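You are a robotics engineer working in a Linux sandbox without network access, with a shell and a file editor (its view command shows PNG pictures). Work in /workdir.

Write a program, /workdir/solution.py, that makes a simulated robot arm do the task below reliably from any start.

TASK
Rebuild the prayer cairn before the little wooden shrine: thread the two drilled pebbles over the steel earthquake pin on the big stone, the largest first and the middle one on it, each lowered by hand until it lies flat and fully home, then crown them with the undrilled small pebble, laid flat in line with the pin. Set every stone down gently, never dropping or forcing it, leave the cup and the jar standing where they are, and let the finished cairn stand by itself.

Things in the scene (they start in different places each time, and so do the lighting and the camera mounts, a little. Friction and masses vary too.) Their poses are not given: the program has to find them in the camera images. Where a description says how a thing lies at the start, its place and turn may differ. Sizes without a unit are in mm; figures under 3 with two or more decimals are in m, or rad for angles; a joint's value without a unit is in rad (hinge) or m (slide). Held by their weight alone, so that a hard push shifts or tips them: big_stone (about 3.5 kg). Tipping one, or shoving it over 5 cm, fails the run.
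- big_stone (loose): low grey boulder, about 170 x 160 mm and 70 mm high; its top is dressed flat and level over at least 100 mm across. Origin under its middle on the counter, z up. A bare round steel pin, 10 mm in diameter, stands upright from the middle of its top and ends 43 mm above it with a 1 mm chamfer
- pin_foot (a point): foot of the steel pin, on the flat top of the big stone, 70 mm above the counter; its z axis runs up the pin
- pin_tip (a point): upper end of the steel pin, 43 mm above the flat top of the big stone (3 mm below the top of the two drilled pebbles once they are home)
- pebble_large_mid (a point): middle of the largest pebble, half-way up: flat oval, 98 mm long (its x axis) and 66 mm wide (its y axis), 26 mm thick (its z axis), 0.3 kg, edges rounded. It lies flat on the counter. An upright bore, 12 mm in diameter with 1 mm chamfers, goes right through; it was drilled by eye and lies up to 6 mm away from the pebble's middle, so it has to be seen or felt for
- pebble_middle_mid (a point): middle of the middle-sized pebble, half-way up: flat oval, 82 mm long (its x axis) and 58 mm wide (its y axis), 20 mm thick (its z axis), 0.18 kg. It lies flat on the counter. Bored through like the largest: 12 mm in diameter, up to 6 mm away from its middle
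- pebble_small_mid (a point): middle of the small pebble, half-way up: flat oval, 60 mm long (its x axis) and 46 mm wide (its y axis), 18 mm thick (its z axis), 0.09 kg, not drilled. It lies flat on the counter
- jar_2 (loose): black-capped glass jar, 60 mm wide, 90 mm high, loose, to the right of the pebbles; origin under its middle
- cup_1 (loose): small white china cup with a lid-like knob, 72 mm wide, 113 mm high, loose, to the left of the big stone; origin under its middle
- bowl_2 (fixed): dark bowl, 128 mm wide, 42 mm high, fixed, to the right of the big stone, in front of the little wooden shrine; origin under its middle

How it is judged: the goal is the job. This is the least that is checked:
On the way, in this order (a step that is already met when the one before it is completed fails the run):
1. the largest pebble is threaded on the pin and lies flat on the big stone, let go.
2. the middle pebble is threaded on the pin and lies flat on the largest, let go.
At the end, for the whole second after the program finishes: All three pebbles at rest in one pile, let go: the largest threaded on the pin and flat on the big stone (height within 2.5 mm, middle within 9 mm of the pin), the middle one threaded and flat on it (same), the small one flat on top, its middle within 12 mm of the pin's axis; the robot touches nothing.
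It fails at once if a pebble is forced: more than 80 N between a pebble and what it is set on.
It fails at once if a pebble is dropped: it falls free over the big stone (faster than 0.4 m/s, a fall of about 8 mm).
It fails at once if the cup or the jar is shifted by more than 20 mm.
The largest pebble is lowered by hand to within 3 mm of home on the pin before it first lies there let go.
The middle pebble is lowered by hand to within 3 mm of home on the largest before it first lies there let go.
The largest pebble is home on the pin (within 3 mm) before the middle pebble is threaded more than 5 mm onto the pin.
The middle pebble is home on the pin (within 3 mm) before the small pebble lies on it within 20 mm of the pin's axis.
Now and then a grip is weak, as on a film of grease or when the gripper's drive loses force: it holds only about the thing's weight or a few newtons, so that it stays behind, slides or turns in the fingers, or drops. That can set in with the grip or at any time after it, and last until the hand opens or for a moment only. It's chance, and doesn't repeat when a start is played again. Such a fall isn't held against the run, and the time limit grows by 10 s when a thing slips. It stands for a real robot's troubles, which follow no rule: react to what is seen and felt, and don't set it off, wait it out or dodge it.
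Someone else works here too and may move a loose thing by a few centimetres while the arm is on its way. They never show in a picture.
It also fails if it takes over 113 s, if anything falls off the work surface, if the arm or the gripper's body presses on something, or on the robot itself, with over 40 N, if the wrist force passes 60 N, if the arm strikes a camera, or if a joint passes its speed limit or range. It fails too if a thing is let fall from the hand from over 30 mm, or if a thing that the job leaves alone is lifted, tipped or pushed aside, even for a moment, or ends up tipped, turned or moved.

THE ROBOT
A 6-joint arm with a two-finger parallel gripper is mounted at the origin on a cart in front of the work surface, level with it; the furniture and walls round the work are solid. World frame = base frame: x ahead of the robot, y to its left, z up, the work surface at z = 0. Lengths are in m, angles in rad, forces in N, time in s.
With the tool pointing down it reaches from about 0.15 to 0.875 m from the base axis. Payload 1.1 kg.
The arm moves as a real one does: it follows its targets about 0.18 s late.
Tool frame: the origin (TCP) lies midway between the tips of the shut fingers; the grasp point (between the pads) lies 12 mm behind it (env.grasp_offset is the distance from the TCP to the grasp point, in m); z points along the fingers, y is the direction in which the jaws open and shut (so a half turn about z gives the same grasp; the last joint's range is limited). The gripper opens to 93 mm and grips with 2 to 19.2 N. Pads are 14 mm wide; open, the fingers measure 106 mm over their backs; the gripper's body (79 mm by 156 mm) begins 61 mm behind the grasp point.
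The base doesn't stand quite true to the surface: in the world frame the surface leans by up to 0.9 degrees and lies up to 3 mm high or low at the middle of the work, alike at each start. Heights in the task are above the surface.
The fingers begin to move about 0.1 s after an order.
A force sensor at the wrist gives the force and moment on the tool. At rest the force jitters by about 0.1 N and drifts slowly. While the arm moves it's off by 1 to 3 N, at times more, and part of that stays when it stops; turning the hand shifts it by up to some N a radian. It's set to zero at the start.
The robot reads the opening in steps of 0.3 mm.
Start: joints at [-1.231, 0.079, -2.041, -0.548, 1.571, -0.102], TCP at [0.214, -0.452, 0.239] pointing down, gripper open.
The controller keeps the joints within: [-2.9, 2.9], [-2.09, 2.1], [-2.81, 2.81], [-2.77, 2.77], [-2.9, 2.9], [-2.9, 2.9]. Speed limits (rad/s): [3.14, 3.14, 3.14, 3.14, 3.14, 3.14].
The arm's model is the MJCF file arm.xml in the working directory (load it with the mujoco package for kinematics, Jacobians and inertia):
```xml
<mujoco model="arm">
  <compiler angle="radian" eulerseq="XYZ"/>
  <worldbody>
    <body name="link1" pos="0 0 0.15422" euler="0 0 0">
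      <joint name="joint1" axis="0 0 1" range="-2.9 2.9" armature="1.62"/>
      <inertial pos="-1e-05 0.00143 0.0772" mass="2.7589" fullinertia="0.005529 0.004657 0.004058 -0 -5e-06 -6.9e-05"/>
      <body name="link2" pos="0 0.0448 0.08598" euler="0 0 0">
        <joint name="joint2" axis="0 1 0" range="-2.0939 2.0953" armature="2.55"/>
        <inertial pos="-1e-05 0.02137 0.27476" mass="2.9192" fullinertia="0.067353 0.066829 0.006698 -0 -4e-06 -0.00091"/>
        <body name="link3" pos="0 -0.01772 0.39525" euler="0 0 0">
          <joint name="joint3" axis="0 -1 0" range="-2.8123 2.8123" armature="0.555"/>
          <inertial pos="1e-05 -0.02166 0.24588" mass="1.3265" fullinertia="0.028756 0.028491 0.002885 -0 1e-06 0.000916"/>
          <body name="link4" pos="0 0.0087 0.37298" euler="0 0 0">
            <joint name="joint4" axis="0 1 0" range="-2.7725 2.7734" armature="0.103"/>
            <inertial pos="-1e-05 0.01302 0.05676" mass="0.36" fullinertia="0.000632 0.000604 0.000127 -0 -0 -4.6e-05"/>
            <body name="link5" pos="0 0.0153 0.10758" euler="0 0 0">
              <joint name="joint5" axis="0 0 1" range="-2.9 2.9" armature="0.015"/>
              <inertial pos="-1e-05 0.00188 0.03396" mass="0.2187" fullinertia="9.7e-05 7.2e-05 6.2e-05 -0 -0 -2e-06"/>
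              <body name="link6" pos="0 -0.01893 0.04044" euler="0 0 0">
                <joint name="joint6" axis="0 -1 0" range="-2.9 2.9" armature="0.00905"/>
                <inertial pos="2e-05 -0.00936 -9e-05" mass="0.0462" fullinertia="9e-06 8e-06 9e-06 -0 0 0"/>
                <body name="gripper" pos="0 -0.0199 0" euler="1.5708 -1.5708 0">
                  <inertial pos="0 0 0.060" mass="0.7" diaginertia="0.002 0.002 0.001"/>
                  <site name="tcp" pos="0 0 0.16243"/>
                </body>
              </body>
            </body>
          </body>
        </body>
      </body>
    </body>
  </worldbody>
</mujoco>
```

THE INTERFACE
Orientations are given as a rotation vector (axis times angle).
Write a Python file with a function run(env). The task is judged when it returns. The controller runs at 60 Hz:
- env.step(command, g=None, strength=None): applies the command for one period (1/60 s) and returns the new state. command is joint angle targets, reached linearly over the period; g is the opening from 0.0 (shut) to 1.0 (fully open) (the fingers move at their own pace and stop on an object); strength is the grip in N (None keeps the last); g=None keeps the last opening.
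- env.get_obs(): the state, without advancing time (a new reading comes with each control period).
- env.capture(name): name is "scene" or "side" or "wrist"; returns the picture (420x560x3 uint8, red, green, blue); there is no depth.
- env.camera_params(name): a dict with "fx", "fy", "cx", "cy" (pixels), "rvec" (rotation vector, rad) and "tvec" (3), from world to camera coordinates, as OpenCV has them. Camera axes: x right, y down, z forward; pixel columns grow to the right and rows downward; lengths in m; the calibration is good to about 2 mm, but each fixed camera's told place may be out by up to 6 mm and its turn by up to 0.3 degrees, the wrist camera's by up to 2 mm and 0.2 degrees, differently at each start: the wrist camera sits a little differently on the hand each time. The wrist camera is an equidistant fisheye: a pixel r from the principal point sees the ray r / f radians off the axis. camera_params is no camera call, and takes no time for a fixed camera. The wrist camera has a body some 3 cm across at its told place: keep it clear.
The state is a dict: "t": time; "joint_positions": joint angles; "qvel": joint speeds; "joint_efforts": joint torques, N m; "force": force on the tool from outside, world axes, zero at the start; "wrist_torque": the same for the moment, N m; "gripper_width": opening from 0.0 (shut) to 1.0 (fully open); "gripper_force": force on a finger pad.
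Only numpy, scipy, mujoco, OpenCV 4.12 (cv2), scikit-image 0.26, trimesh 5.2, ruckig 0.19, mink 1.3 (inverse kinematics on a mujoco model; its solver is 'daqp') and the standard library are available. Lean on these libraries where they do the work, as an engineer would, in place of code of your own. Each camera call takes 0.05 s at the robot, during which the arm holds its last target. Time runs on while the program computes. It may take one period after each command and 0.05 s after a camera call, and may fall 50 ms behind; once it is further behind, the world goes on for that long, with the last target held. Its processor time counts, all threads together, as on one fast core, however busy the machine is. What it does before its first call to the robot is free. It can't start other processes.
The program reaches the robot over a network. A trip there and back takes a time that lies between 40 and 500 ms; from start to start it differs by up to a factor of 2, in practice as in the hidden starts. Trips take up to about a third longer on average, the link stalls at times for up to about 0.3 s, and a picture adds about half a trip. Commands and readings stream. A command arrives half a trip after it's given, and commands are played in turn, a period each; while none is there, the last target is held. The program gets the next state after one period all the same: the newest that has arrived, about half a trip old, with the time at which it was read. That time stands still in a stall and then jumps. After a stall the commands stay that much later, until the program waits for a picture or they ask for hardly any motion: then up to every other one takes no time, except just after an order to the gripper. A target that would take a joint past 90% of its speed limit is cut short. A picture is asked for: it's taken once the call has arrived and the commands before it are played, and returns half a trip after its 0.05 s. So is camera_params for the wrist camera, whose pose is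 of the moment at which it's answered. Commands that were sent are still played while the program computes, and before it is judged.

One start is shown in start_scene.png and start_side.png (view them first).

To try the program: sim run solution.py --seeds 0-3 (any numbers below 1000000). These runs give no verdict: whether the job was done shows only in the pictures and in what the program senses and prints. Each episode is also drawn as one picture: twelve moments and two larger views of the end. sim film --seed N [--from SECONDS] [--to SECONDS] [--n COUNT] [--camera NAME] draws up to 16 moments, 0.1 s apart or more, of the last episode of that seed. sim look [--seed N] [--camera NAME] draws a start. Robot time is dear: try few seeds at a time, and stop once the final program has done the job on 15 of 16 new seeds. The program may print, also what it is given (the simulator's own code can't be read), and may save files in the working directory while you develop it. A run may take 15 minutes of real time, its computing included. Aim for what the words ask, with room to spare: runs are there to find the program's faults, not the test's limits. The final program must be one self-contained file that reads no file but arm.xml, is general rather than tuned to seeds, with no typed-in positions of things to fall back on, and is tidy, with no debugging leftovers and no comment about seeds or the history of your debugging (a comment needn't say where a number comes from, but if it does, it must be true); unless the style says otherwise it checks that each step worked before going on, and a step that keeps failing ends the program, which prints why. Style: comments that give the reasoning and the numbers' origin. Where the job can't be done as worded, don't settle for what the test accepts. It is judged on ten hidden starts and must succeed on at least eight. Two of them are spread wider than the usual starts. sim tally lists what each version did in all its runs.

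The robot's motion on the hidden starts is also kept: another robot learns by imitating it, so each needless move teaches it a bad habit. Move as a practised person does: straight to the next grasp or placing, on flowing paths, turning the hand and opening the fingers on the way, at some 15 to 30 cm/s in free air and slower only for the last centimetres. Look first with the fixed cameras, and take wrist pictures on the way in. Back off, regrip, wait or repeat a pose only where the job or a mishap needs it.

```bash
cd /workdir; ls -la; cat arm.xml | head -60; sim --help; nproc
```

View /workdir/start_scene.png

View /workdir/start_side.png

```text
total 616
drwxr-xr-x  3 agent agent   4096 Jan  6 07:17 .
drwxr-xr-x 23 root  root    4096 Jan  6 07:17 ..
-rw-r--r--  1 agent agent   2072 Jan  1  1970 arm.xml
drwxr-xr-x  2 agent agent   4096 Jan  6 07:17 pics
-rw-r--r--  1 agent agent 356915 Jan  1  1970 start_scene.png
-rw-r--r--  1 agent agent 251727 Jan  1  1970 start_side.png
<mujoco model="arm">
  <compiler angle="radian" eulerseq="XYZ"/>
  <worldbody>
    <body name="link1" pos="0 0 0.15422" euler="0 0 0">
      <joint name="joint1" axis="0 0 1" range="-2.9 2.9" armature="1.62"/>
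      <inertial pos="-1e-05 0.00143 0.0772" mass="2.7589" fullinertia="0.005529 0.004657 0.004058 -0 -5e-06 -6.9e-05"/>
      <body name="link2" pos="0 0.0448 0.08598" euler="0 0 0">
        <joint name="joint2" axis="0 1 0" range="-2.0939 2.0953" armature="2.55"/>
        <inertial pos="-1e-05 0.02137 0.27476" mass="2.9192" fullinertia="0.067353 0.066829 0.006698 -0 -4e-06 -0.00091"/>
        <body name="link3" pos="0 -0.01772 0.39525" euler="0 0 0">
          <joint name="joint3" axis="0 -1 0" range="-2.8123 2.8123" armature="0.555"/>
          <inertial pos="1e-05 -0.02166 0.24588" mass="1.3265" fullinertia="0.028756 0.028491 0.002885 -0 1e-06 0.000916"/>
          <body name="link4" pos="0 0.0087 0.37298" euler="0 0 0">
            <joint name="joint4" axis="0 1 0" range="-2.7725 2.7734" armature="0.103"/>
            <inertial pos="-1e-05 0.01302 0.05676" mass="0.36" fullinertia="0.000632 0.000604 0.000127 -0 -0 -4.6e-05"/>
            <body name="link5" pos="0 0.0153 0.10758" euler="0 0 0">
              <joint name="joint5" axis="0 0 1" range="-2.9 2.9" armature="0.015"/>
              <inertial pos="-1e-05 0.00188 0.03396" mass="0.2187" fullinertia="9.7e-05 7.2e-05 6.2e-05 -0 -0 -2e-06"/>
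              <body name="link6" pos="0 -0.01893 0.04044" euler="0 0 0">
                <joint name="joint6" axis="0 -1 0" range="-2.9 2.9" armature="0.00905"/>
                <inertial pos="2e-05 -0.00936 -9e-05" mass="0.0462" fullinertia="9e-06 8e-06 9e-06 -0 0 0"/>
                <body name="gripper" pos="0 -0.0199 0" euler="1.5708 -1.5708 0">
                  <inertial pos="0 0 0.060" mass="0.7" diaginertia="0.002 0.002 0.001"/>
                  <site name="tcp" pos="0 0 0.16243"/>
                </body>
              </body>
            </body>
          </body>
        </body>
      </body>
    </body>
  </worldbody>
</mujoco>usage: sim [-h] {run,look,film,tally} ...

positional arguments:
  {run,look,film,tally}

options:
  -h, --help            show this help message and exit
4
```

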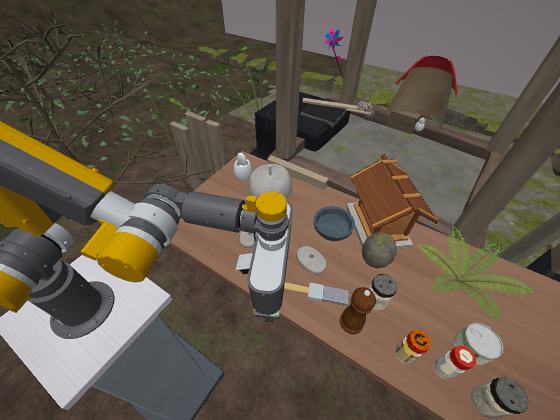

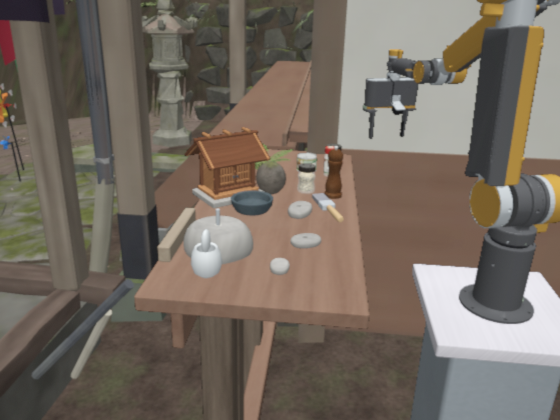

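```bash
cd /workdir; for c in run look film tally; do sim $c --help; done; ls pics; python -c "import cv2,mujoco,scipy;print(cv2.__version__,mujoco.__version__,scipy.__version__)"; python -c "import matplotlib"
```

```text
usage: sim run [-h] [--seeds SEEDS] [--film] program

positional arguments:
  program

options:
  -h, --help     show this help message and exit
  --seeds SEEDS
  --film
usage: sim look [-h] [--seed SEED] [--camera CAMERA]

options:
  -h, --help       show this help message and exit
  --seed SEED
  --camera CAMERA
usage: sim film [-h] [--seed SEED] [--from START] [--to STOP] [--n N]
                [--camera CAMERA]

options:
  -h, --help       show this help message and exit
  --seed SEED
  --from START
  --to STOP
  --n N
  --camera CAMERA
usage: sim tally [-h] [program]

positional arguments:
  program

options:
  -h, --help  show this help message and exit
4.12.0 3.10.0 1.16.1
Traceback (most recent call last):
  File "<string>", line 1, in <module>
    import matplotlib
ModuleNotFoundError: No module named 'matplotlib'
```

```bash
cd /workdir; for s in 0 1 2 3 4 5; do sim look --seed $s; done; sim look --seed 0 --camera wrist; ls -la pics
```

```text
picture: /workdir/pics/look_1.png
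picture: /workdir/pics/look_2.png
picture: /workdir/pics/look_3.png
picture: /workdir/pics/look_4.png
picture: /workdir/pics/look_5.png
picture: /workdir/pics/look_6.png
picture: /workdir/pics/look_7.png
total 2468
drwxr-xr-x 2 agent agent   4096 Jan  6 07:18 .
drwxr-xr-x 3 agent agent   4096 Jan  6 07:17 ..
-rw-r--r-- 1 agent agent 352054 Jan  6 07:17 look_1.png
-rw-r--r-- 1 agent agent 361940 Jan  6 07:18 look_2.png
-rw-r--r-- 1 agent agent 366544 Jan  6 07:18 look_3.png
-rw-r--r-- 1 agent agent 364383 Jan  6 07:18 look_4.png
-rw-r--r-- 1 agent agent 362201 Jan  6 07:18 look_5.png
-rw-r--r-- 1 agent agent 364671 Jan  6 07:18 look_6.png
-rw-r--r-- 1 agent agent 335159 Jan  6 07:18 look_7.png
```

```bash
cd /workdir; python -c "
import cv2,numpy as np
im=[cv2.imread(f'pics/look_{i}.png') for i in range(1,7)]
print(im[0].shape)
cv2.imwrite('m.png',np.vstack([np.hstack(im[:3]),np.hstack(im[3:])]))"
```

View /workdir/m.png

View /workdir/pics/look_7.png

```text
(420, 560, 3)
```

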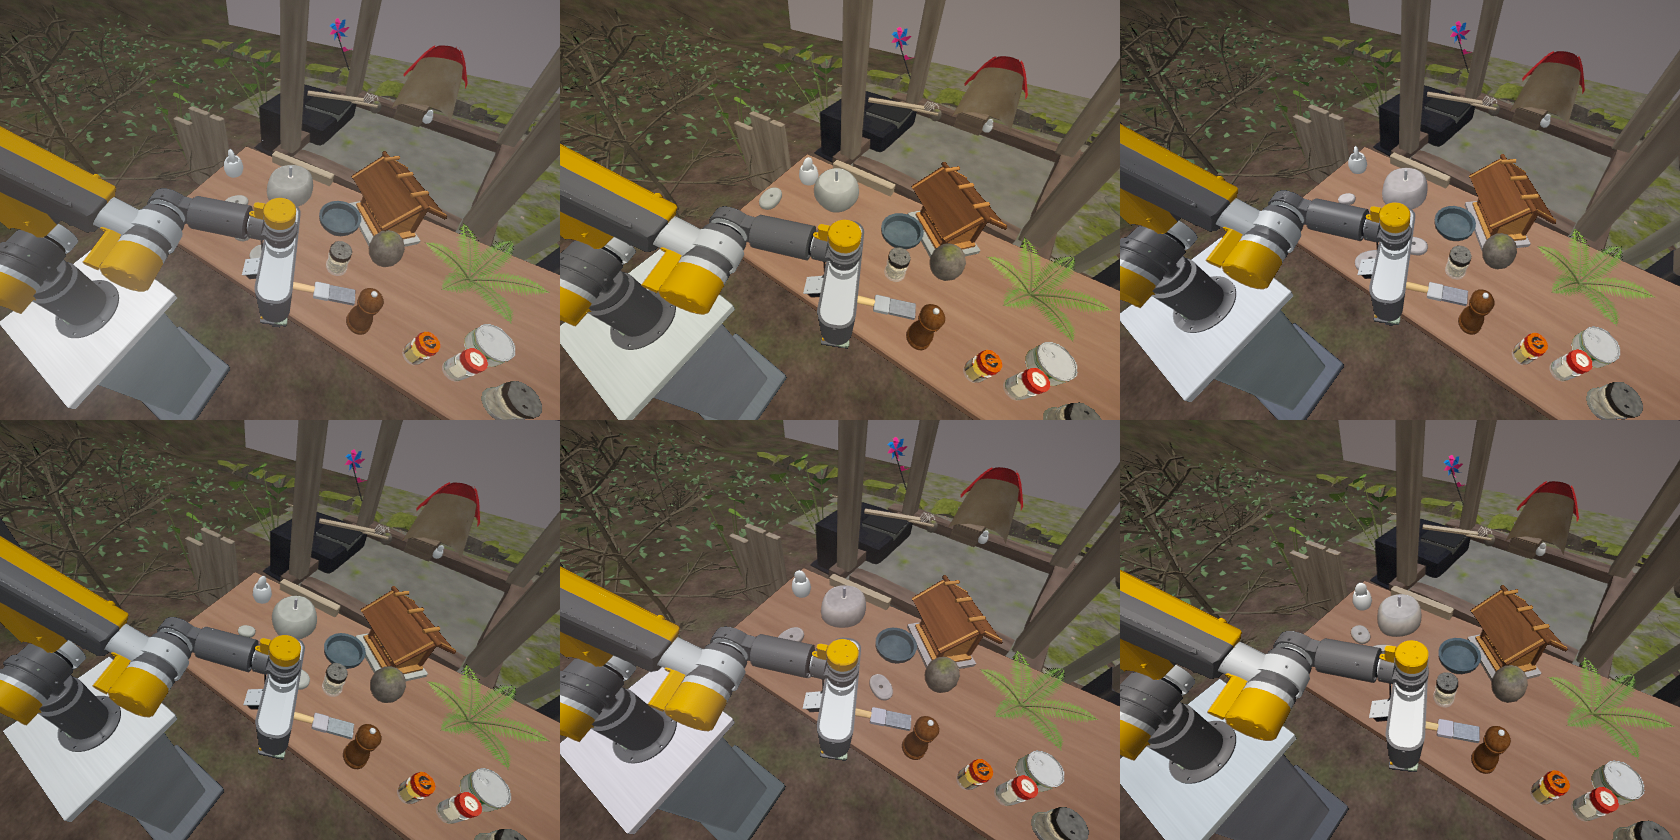

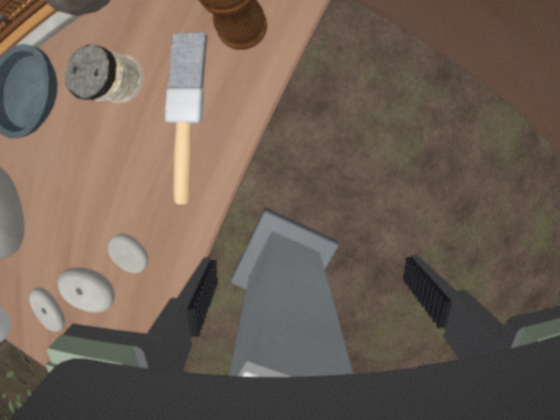

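```bash
cd /workdir; for s in 0 1 2 3 4 5 6 7 8; do sim look --seed $s --camera side; done; python -c "
import cv2,numpy as np
im=[cv2.imread(f'pics/look_{i}.png') for i in range(8,17)]
im=[cv2.resize(i[110:330,110:400],None,fx=2,fy=2,interpolation=cv2.INTER_CUBIC) for i in im]
cv2.imwrite('m.png',np.vstack([np.hstack(im[:3]),np.hstack(im[3:6]),np.hstack(im[6:])]))"
mkdir -p d
cat > p0.py <<'E'
import numpy as np, pickle, time, mujoco, os
from scipy.spatial.transform import Rotation as R
def run(env):
    np.set_printoptions(precision=4,suppress=True)
    m=mujoco.MjModel.from_xml_path('arm.xml');d=mujoco.MjData(m)
    o=env.get_obs();print(o, env.grasp_offset, [a for a in dir(env) if a[0]!='_'])
    d.qpos[:]=o['joint_positions'];mujoco.mj_kinematics(m,d)
    p=d.site_xpos[0].copy();Rt=d.site_xmat[0].reshape(3,3).copy();print(p,Rt)
    out={}
    for n in('scene','side','wrist'):
        im=env.capture(n);t1=env.get_obs()['t'];c=env.camera_params(n);Rc=R.from_rotvec(c['rvec']).as_matrix()
        pos=-Rc.T@c['tvec']
        print(n,c,pos,Rc.T,t1,env.get_obs()['t'])
        out[n]=(im,c)
        if n=='wrist':print(Rt.T@(pos-p),Rt.T@Rc.T)
    for i in range(30):
        o=env.step(o['joint_positions']);print(round(o['t'],3),end=' ')
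    pickle.dump(out,open('d/start_%d.pk'%len(os.listdir('d')),'wb'))
E
sim run p0.py --seeds 0-1
```

View /workdir/m.png

```text
picture: /workdir/pics/look_8.png
picture: /workdir/pics/look_9.png
picture: /workdir/pics/look_10.png
picture: /workdir/pics/look_11.png
picture: /workdir/pics/look_12.png
picture: /workdir/pics/look_13.png
picture: /workdir/pics/look_14.png
picture: /workdir/pics/look_15.png
picture: /workdir/pics/look_16.png
seed 0: ran (3.03 s)
  peaks (forces smoothed over 0.04 s; joint_speed as a share of its limit): {'wrist_N': 0.02, 'joint_speed': 0.0}
  printed:
    {'t': 0.0, 'joint_positions': array([-1.2313,  0.0793, -2.0405, -0.5476,  1.5708, -0.1023]), 'qvel': array([ 0.0003, -0.0003,  0.0002,  0.0003, -0.0005, -0.    ]), 'joint_efforts': array([ 0.1102, -9.9719,  9.5064, -1.666 ,  0.0012,  0.0041]), 'force': array([0., 0., 0.]), 'wrist_torque': array([-0.    , -0.0005,  0.0003]), 'gripper_force': 0.0, 'gripper_width': 0.9988079896907216} 0.0115 ['IKError', 'camera_params', 'capture', 'get_obs', 'grasp_offset', 'step']
    [ 0.2137 -0.4518  0.2381] [[ 0.4276 -0.904  -0.0005]
     [-0.904  -0.4276  0.0013]
     [-0.0014 -0.0001 -1.    ]]
    scene {'fx': 280.56902850834774, 'fy': 280.56902850834774, 'cx': 274.64711747042173, 'cy': 205.45298397943168, 'rvec': array([ 2.1739, -1.1794,  0.4144]), 'tvec': array([-0.4817,  0.2689,  0.7353])} [ 0.0422 -0.5669  0.7224] [[ 0.5513 -0.6384  0.5372]
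     [-0.8341 -0.4063  0.3731]
     [-0.0199 -0.6538 -0.7564]] 0.2167 0.2167
    side {'fx': 507.81404620737476, 'fy': 507.81404620737476, 'cx': 273.9950938316428, 'cy': 205.75516143024652, 'rvec': array([ 0.1417, -2.5285,  1.7376]), 'tvec': array([0.4663, 0.1964, 1.0769])} [0.3518 0.9824 0.5717] [[-0.9933 -0.0361  0.11  ]
     [-0.1156  0.3564 -0.9272]
     [-0.0057 -0.9336 -0.3582]] 0.55 0.55
    wrist {'fx': 325.19226210127806, 'fy': 325.19226210127806, 'cx': 278.9437365848883, 'cy': 209.44397333688826, 'rvec': array([-0.6696,  2.986 ,  0.3935]), 'tvec': array([0.0171, 0.4488, 0.5144])} [ 0.257  -0.5053  0.3807] [[-0.9043 -0.4126 -0.1097]
     [-0.4269  0.8734  0.2345]
     [-0.0009  0.2589 -0.9659]] 0.8583 1.025
    [ 0.0667 -0.0163 -0.1427] [[-0.0007 -0.9663 -0.2575]
     [ 1.     -0.0005 -0.001 ]
     [ 0.0008 -0.2575  0.9663]]
    1.058 1.075 1.092 1.092 1.108 1.125 1.142 1.183 1.2 1.208 1.208 1.225 1.242 1.258 1.275 1.292 1.308 1.325 1.358 1.375 1.4 1.417 1.433 1.45 1.467 1.483 1.5 1.5 1.508 1.525 
seed 1: ran (3.05 s)
  peaks (forces smoothed over 0.04 s; joint_speed as a share of its limit): {'wrist_N': 0.02, 'joint_speed': 0.0}
  printed:
    {'t': 0.0, 'joint_positions': array([-1.2313,  0.0793, -2.0405, -0.5476,  1.5708, -0.1023]), 'qvel': array([-0.0002,  0.0001,  0.0003,  0.0006,  0.0009,  0.0006]), 'joint_efforts': array([ 0.1124, -9.9853,  9.5114, -1.6644,  0.0125,  0.0096]), 'force': array([0., 0., 0.]), 'wrist_torque': array([0.0061, 0.004 , 0.0023]), 'gripper_force': 0.0, 'gripper_width': 0.9988079896907216} 0.0115 ['IKError', 'camera_params', 'capture', 'get_obs', 'grasp_offset', 'step']
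    [ 0.2137 -0.4518  0.2381] [[ 0.4276 -0.904  -0.0005]
     [-0.904  -0.4276  0.0013]
     [-0.0014 -0.0001 -1.    ]]
    scene {'fx': 280.56902850834774, 'fy': 280.56902850834774, 'cx': 274.64711747042173, 'cy': 205.45298397943168, 'rvec': array([ 2.1763, -1.1522,  0.4389]), 'tvec': array([-0.4864,  0.2882,  0.7141])} [ 0.0584 -0.5485  0.7248] [[ 0.5622 -0.6174  0.5503]
     [-0.827  -0.4196  0.3742]
     [-0.0001 -0.6655 -0.7464]] 0.225 0.225
    side {'fx': 507.81404620737476, 'fy': 507.81404620737476, 'cx': 273.9950938316428, 'cy': 205.75516143024652, 'rvec': array([ 0.127 , -2.5578,  1.7214]), 'tvec': array([0.466 , 0.1946, 1.1002])} [0.3695 0.9875 0.5947] [[-0.9951 -0.037   0.0922]
     [-0.0993  0.3747 -0.9218]
     [-0.0004 -0.9264 -0.3765]] 0.5583 0.5583
    wrist {'fx': 325.19226210127806, 'fy': 325.19226210127806, 'cx': 278.9437365848883, 'cy': 209.44397333688826, 'rvec': array([-0.6696,  2.986 ,  0.3935]), 'tvec': array([0.0171, 0.4488, 0.5144])} [ 0.257  -0.5053  0.3807] [[-0.9043 -0.4126 -0.1097]
     [-0.4269  0.8734  0.2345]
     [-0.0009  0.2589 -0.9659]] 0.875 1.0667
    [ 0.0667 -0.0163 -0.1427] [[-0.0007 -0.9663 -0.2575]
     [ 1.     -0.0005 -0.001 ]
     [ 0.0008 -0.2575  0.9663]]
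    1.083 1.1 1.133 1.15 1.167 1.175 1.192 1.208 1.225 1.25 1.267 1.283 1.283 1.3 1.317 1.333 1.35 1.367 1.383 1.4 1.4 1.417 1.433 1.45 1.467 1.467 1.525 1.542 1.558 1.575 
seed 0 drawn, picture: /workdir/pics/film_2_0.png
seed 1 drawn, picture: /workdir/pics/film_2_1.png
2 run
```

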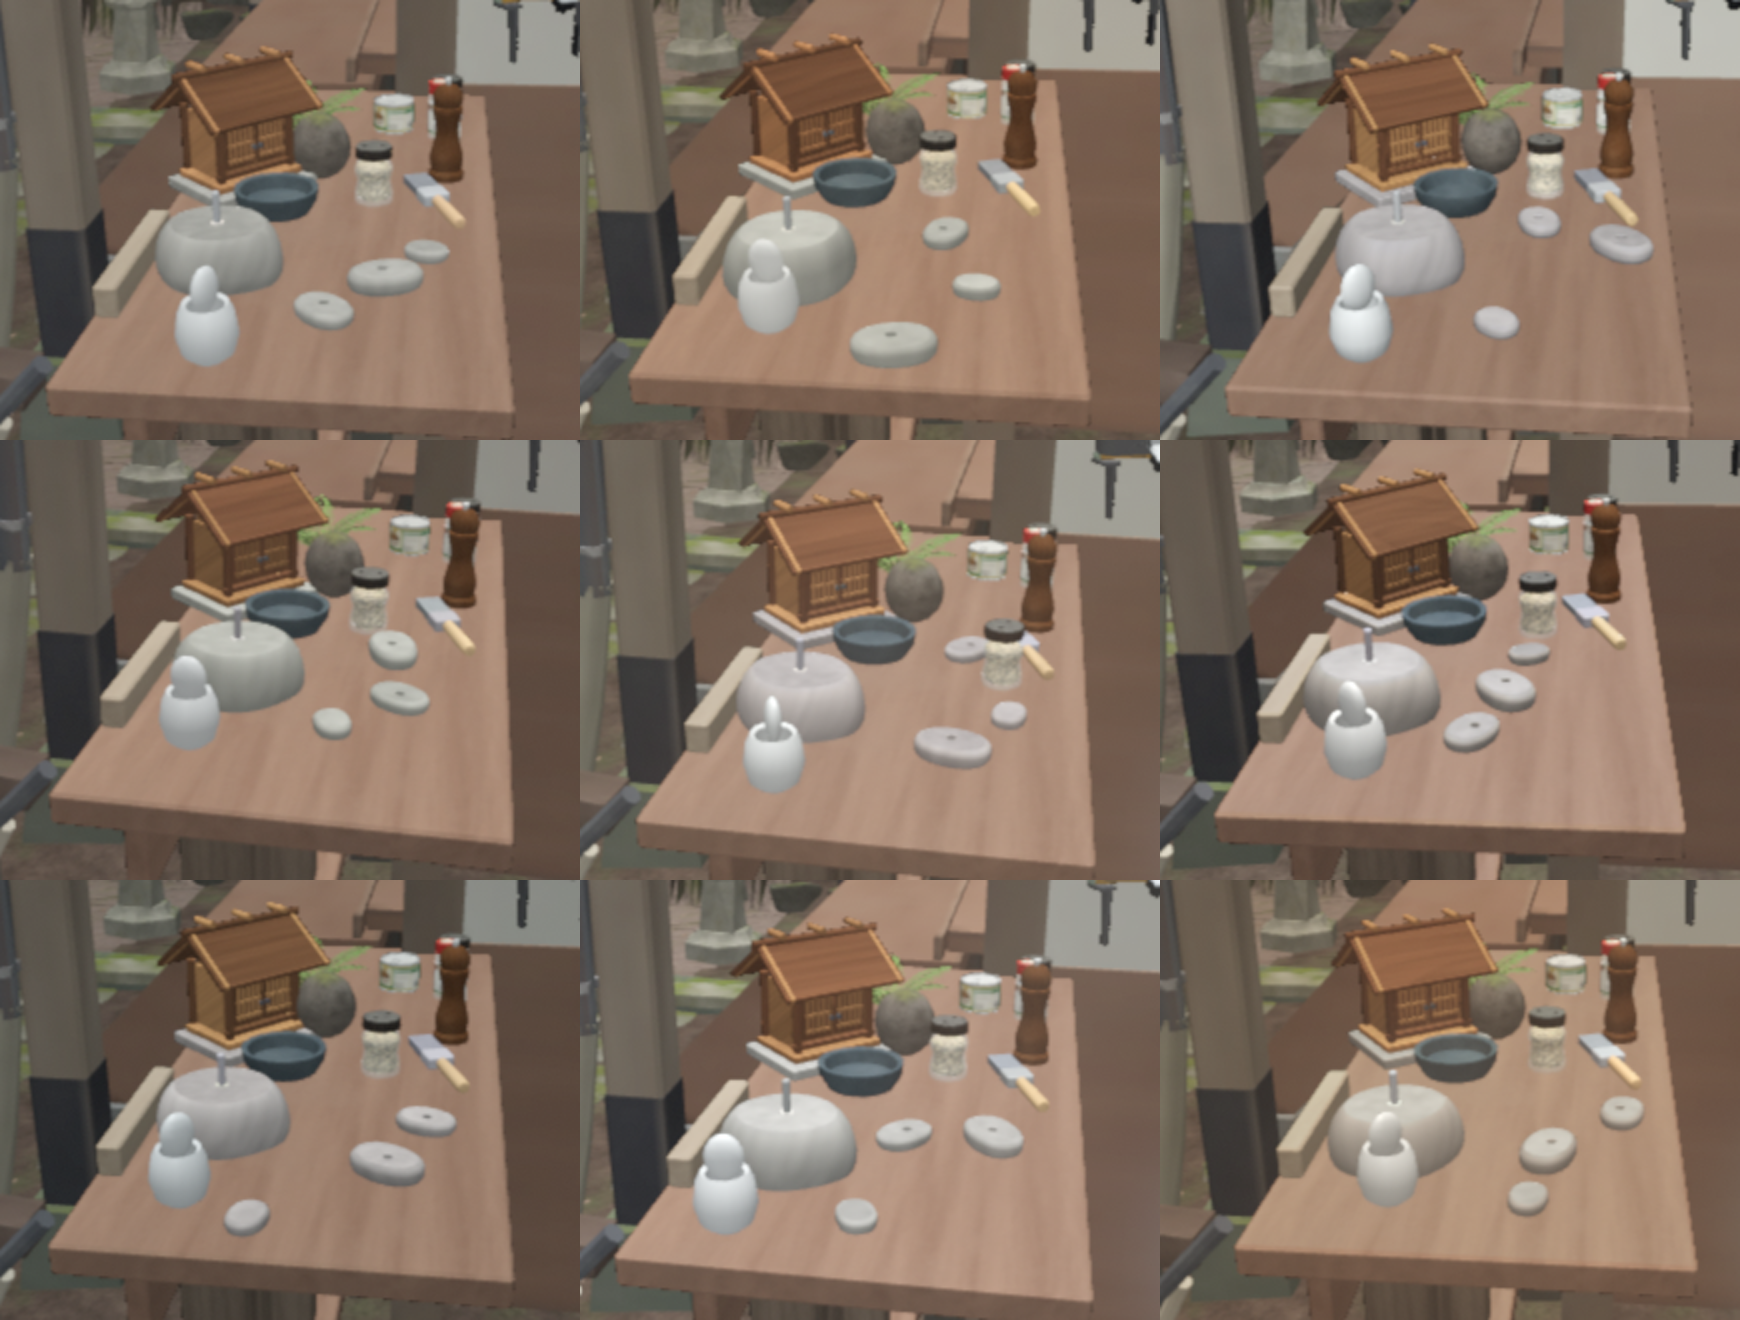

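```bash
cd /workdir; ls d; cat > rect.py <<'E'
import cv2,numpy as np,pickle
from scipy.spatial.transform import Rotation as R
def proj(c,P,fish):
    X=P@R.from_rotvec(c['rvec']).as_matrix().T+c['tvec']
    if fish:
        r=np.hypot(X[...,0],X[...,1]);k=np.arctan2(r,X[...,2])/r
    else:k=1/X[...,2]
    return np.stack([c['fx']*X[...,0]*k+c['cx'],c['fy']*X[...,1]*k+c['cy']],-1)
def rect(im,c,fish,z):
    x,y=np.meshgrid(np.arange(.85,.2,-.001),np.arange(.35,-.55,-.001),indexing='ij')
    uv=proj(c,np.stack([x,y,x*0+z],-1),fish).astype('f4')
    o=cv2.remap(im,uv[...,0],uv[...,1],cv2.INTER_CUBIC)[...,::-1].copy()
    o[50::100,::4]=0;o[::4,50::100]=0
    return o
if __name__=='__main__':
    d=pickle.load(open('d/start_0.pk','rb'))
    L=[rect(*d[n],n=='wrist',0.012) for n in d]+[rect(*d['side'],False,0.07)]
    cv2.imwrite('m.png',np.vstack([np.hstack(L[:2]),np.hstack(L[2:])]))
E
python rect.py
```

View /workdir/m.png

```text
start_0.pk
start_1.pk
```

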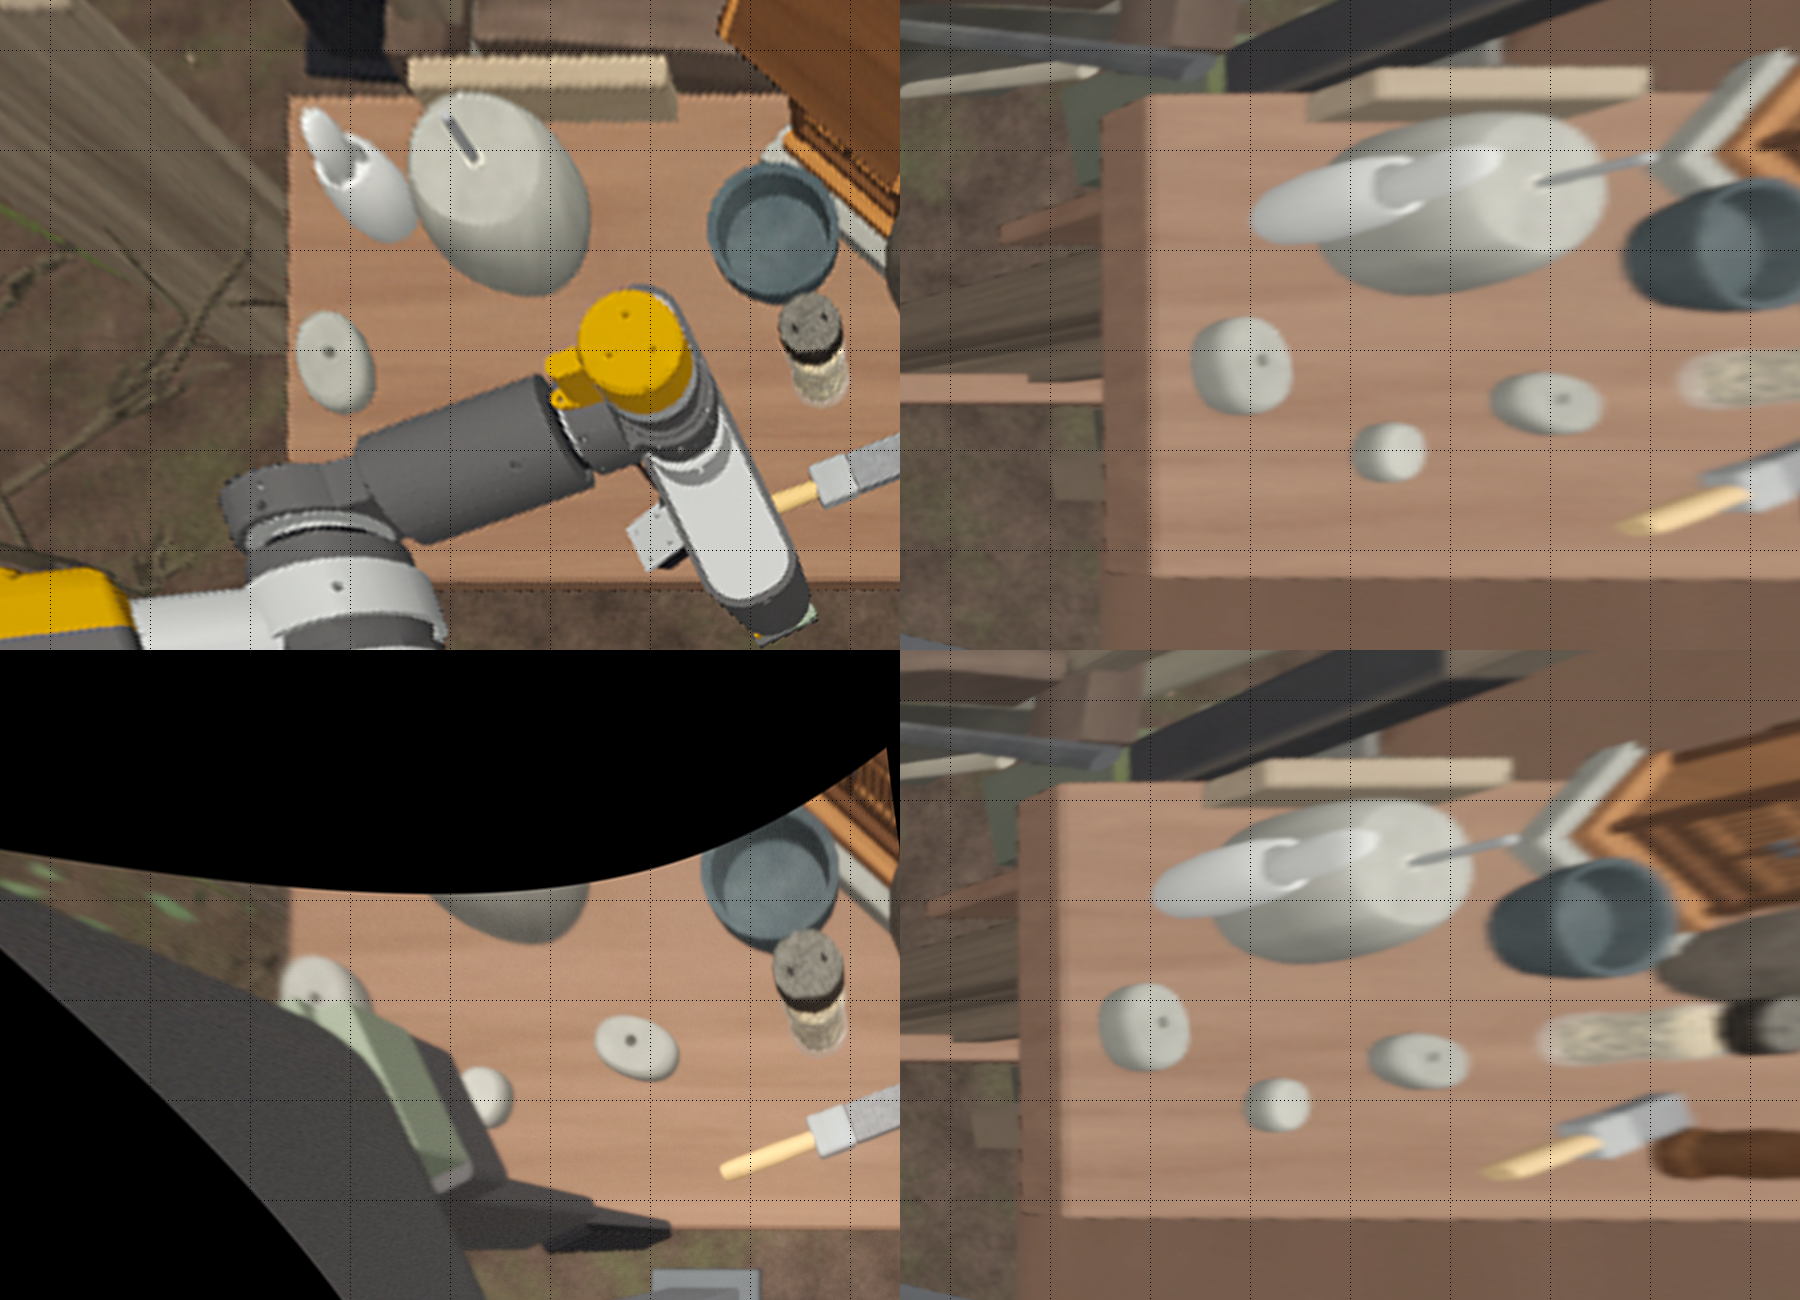

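```bash
cd /workdir; cat > lib.txt <<'E'
import numpy as np, pickle, time, mujoco, os
from scipy.spatial.transform import Rotation as R
np.set_printoptions(precision=4,suppress=True,linewidth=160)
m=mujoco.MjModel.from_xml_path('arm.xml');d=mujoco.MjData(m)
def fk(q):
    d.qpos[:]=q;mujoco.mj_kinematics(m,d);return d.site_xpos[0].copy(),d.site_xmat[0].reshape(3,3).copy()
def down(y):
    c,s=np.cos(y),np.sin(y);return np.array([[c,s,0],[s,-c,0],[0,0,-1.]])
def ik(P,q):
    q=q.copy();J=np.zeros((6,6))
    for i in range(5):
        p,r=fk(q);e=np.r_[P[:3]-p,R.from_matrix(down(P[3])@r.T).as_rotvec()]
        if abs(e).max()<1e-6:break
        mujoco.mj_comPos(m,d);mujoco.mj_jacSite(m,d,J[:3],J[3:],0);q+=np.linalg.solve(J,e)
    return q
class A:
    def __init__(s,env):
        s.env=env;s.o=env.get_obs();s.q=s.o['joint_positions'].copy();p,r=fk(s.q);s.P=np.r_[p,np.arctan2(r[1,0],r[0,0])];s.log=[];s.pics=[]
    def step(s,P,g=None,st=None):
        s.P=np.array(P,float);s.q=ik(s.P,s.q);s.o=s.env.step(s.q,g,st);s.log.append((s.P.copy(),s.q.copy(),s.o))
    def move(s,P,v=.2,g=None):
        P0=s.P.copy();D=np.array(P)-P0;T=max(.4,1.6*np.linalg.norm(D[:3])/v,abs(D[3])*1.2);n=int(T*60)
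        for i in range(1,n+1):
            u=i/n;s.step(P0+D*(10*u**3-15*u**4+6*u**5),g)
    def wait(s,T,g=None,st=None):
        for i in range(int(T*60)):s.step(s.P,g,st)
    def pic(s,tag,n='wrist'):
        im=s.env.capture(n);o=s.env.get_obs();c=s.env.camera_params(n);s.pics.append((tag,n,im,c,o,s.P.copy()));print(tag,round(o['t'],2),(fk(o['joint_positions'])[0]-s.P[:3])*1e3,o['force'],o['gripper_width'])
    def touch(s,zmin,thr=4):
        s.wait(.5);f0=s.o['force'].copy()
        while s.P[2]>zmin and s.o['force'][2]-f0[2]<thr:s.step(s.P-[0,0,.004/60,0])
        s.wait(.5);print('touch',s.P,fk(s.o['joint_positions'])[0],s.o['force']-f0,s.o['t'])
    def save(s,f):pickle.dump((s.log,s.pics),open(f,'wb'))
E
cat lib.txt > p1.py; cat >> p1.py <<'E'
def run(env):
    a=A(env)
    a.pic('s','side');a.pic('s','scene');a.pic('s')
    a.move([.45,-.29,.10,-1.2]);a.wait(.5);a.pic('mid100');a.pic('s','scene')
    a.move([.45,-.29,.06,-1.2]);a.wait(.5);a.pic('mid60')
    a.move([.34,-.28,.06,0],g=0);a.move([.34,-.28,.010,0]);a.touch(-.01);a.pic('shut');a.move([.34,-.28,.05,0])
    a.move([.33,.02,.05,0]);a.move([.33,.02,.010,0]);a.touch(-.01);a.move([.33,.02,.07,0])
    a.move([.485,.01,.08,0],g=1);a.wait(.5);a.pic('large80');
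    a.move([.485,.01,.16,0]);
    a.move([.57,-.16,.16,0]);a.wait(.5);a.pic('pin_above')
    a.move([.60,-.16,.14,0]);a.wait(.5);a.pic('pin_b')
    a.move([.635,-.16,.13,0]);a.wait(.5);a.pic('pin_c')
    a.move([.53,-.16,.13,0]);a.wait(.5);a.pic('pin_d')
    a.move([.55,-.30,.13,0],g=0);a.move([.55,-.30,.012,0]);a.touch(-.01);a.move([.55,-.30,.1,0])
    a.save('d/p1.pk')
E
sim run p1.py --seeds 1
```

```text
seed 1: ran (37.83 s)
  peaks (forces smoothed over 0.04 s; joint_speed as a share of its limit): {'wrist_N': 28.5, 'joint_speed': 0.54}
  printed:
    s 0.23 [ 0.0024 -0.0099  0.0123] [-0.0555 -0.082  -0.1222] 0.9988079896907216
    s 0.56 [ 0.005  -0.0136  0.0175] [-0.0457  0.1472  0.188 ] 0.9988079896907216
    s 0.88 [ 0.0046 -0.0136  0.0172] [-0.1423 -0.0436  0.0038] 0.9988079896907216
    mid100 4.41 [-0.0266 -0.0478  0.038 ] [-0.25    0.1639  0.1467] 0.9988079896907216
    s 4.92 [ 0.0004 -0.0018  0.0027] [-0.2265  0.2458 -0.0656] 0.9988079896907216
    mid60 6.14 [ 0.1225 -0.1007  0.2914] [-0.1665  0.1049  0.1291] 0.9988079896907216
    touch [ 0.34   -0.28    0.0011  0.    ] [ 0.3401 -0.2801  0.0025] [-9.1276  9.6566 21.5325] 11.3667
    shut 11.68 [ 0.127  -0.1286  1.4793] [-9.1174 10.5298 21.8745] 0.006464776632302406
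    touch [ 0.33    0.02   -0.0013  0.    ] [0.3301 0.02   0.0001] [-11.4712   0.6105  25.9113] 18.9083
    large80 21.55 [-0.0466  0.0084  0.0168] [0.3609 0.9034 0.1165] 0.9988079896907216
    pin_above 24.68 [0.0022 0.1045 0.0406] [ 0.332   0.9733 -0.0633] 0.9988079896907216
    pin_b 26.04 [-0.0242 -0.0456  0.1901] [0.4962 0.6791 0.1313] 0.9988079896907216
    pin_c 27.41 [-0.0321 -0.0507  0.1718] [0.2262 0.753  0.0204] 0.9988079896907216
    pin_d 29.2 [ 0.1152  0.0629 -0.1095] [0.683  0.9599 0.0861] 0.9988079896907216
    touch [ 0.55   -0.3    -0.0003  0.    ] [ 0.5502 -0.3001  0.0014] [-10.8226   6.6741  14.4107] 35.5417
seed 1 drawn, picture: /workdir/pics/film_3_1.png
1 run
```

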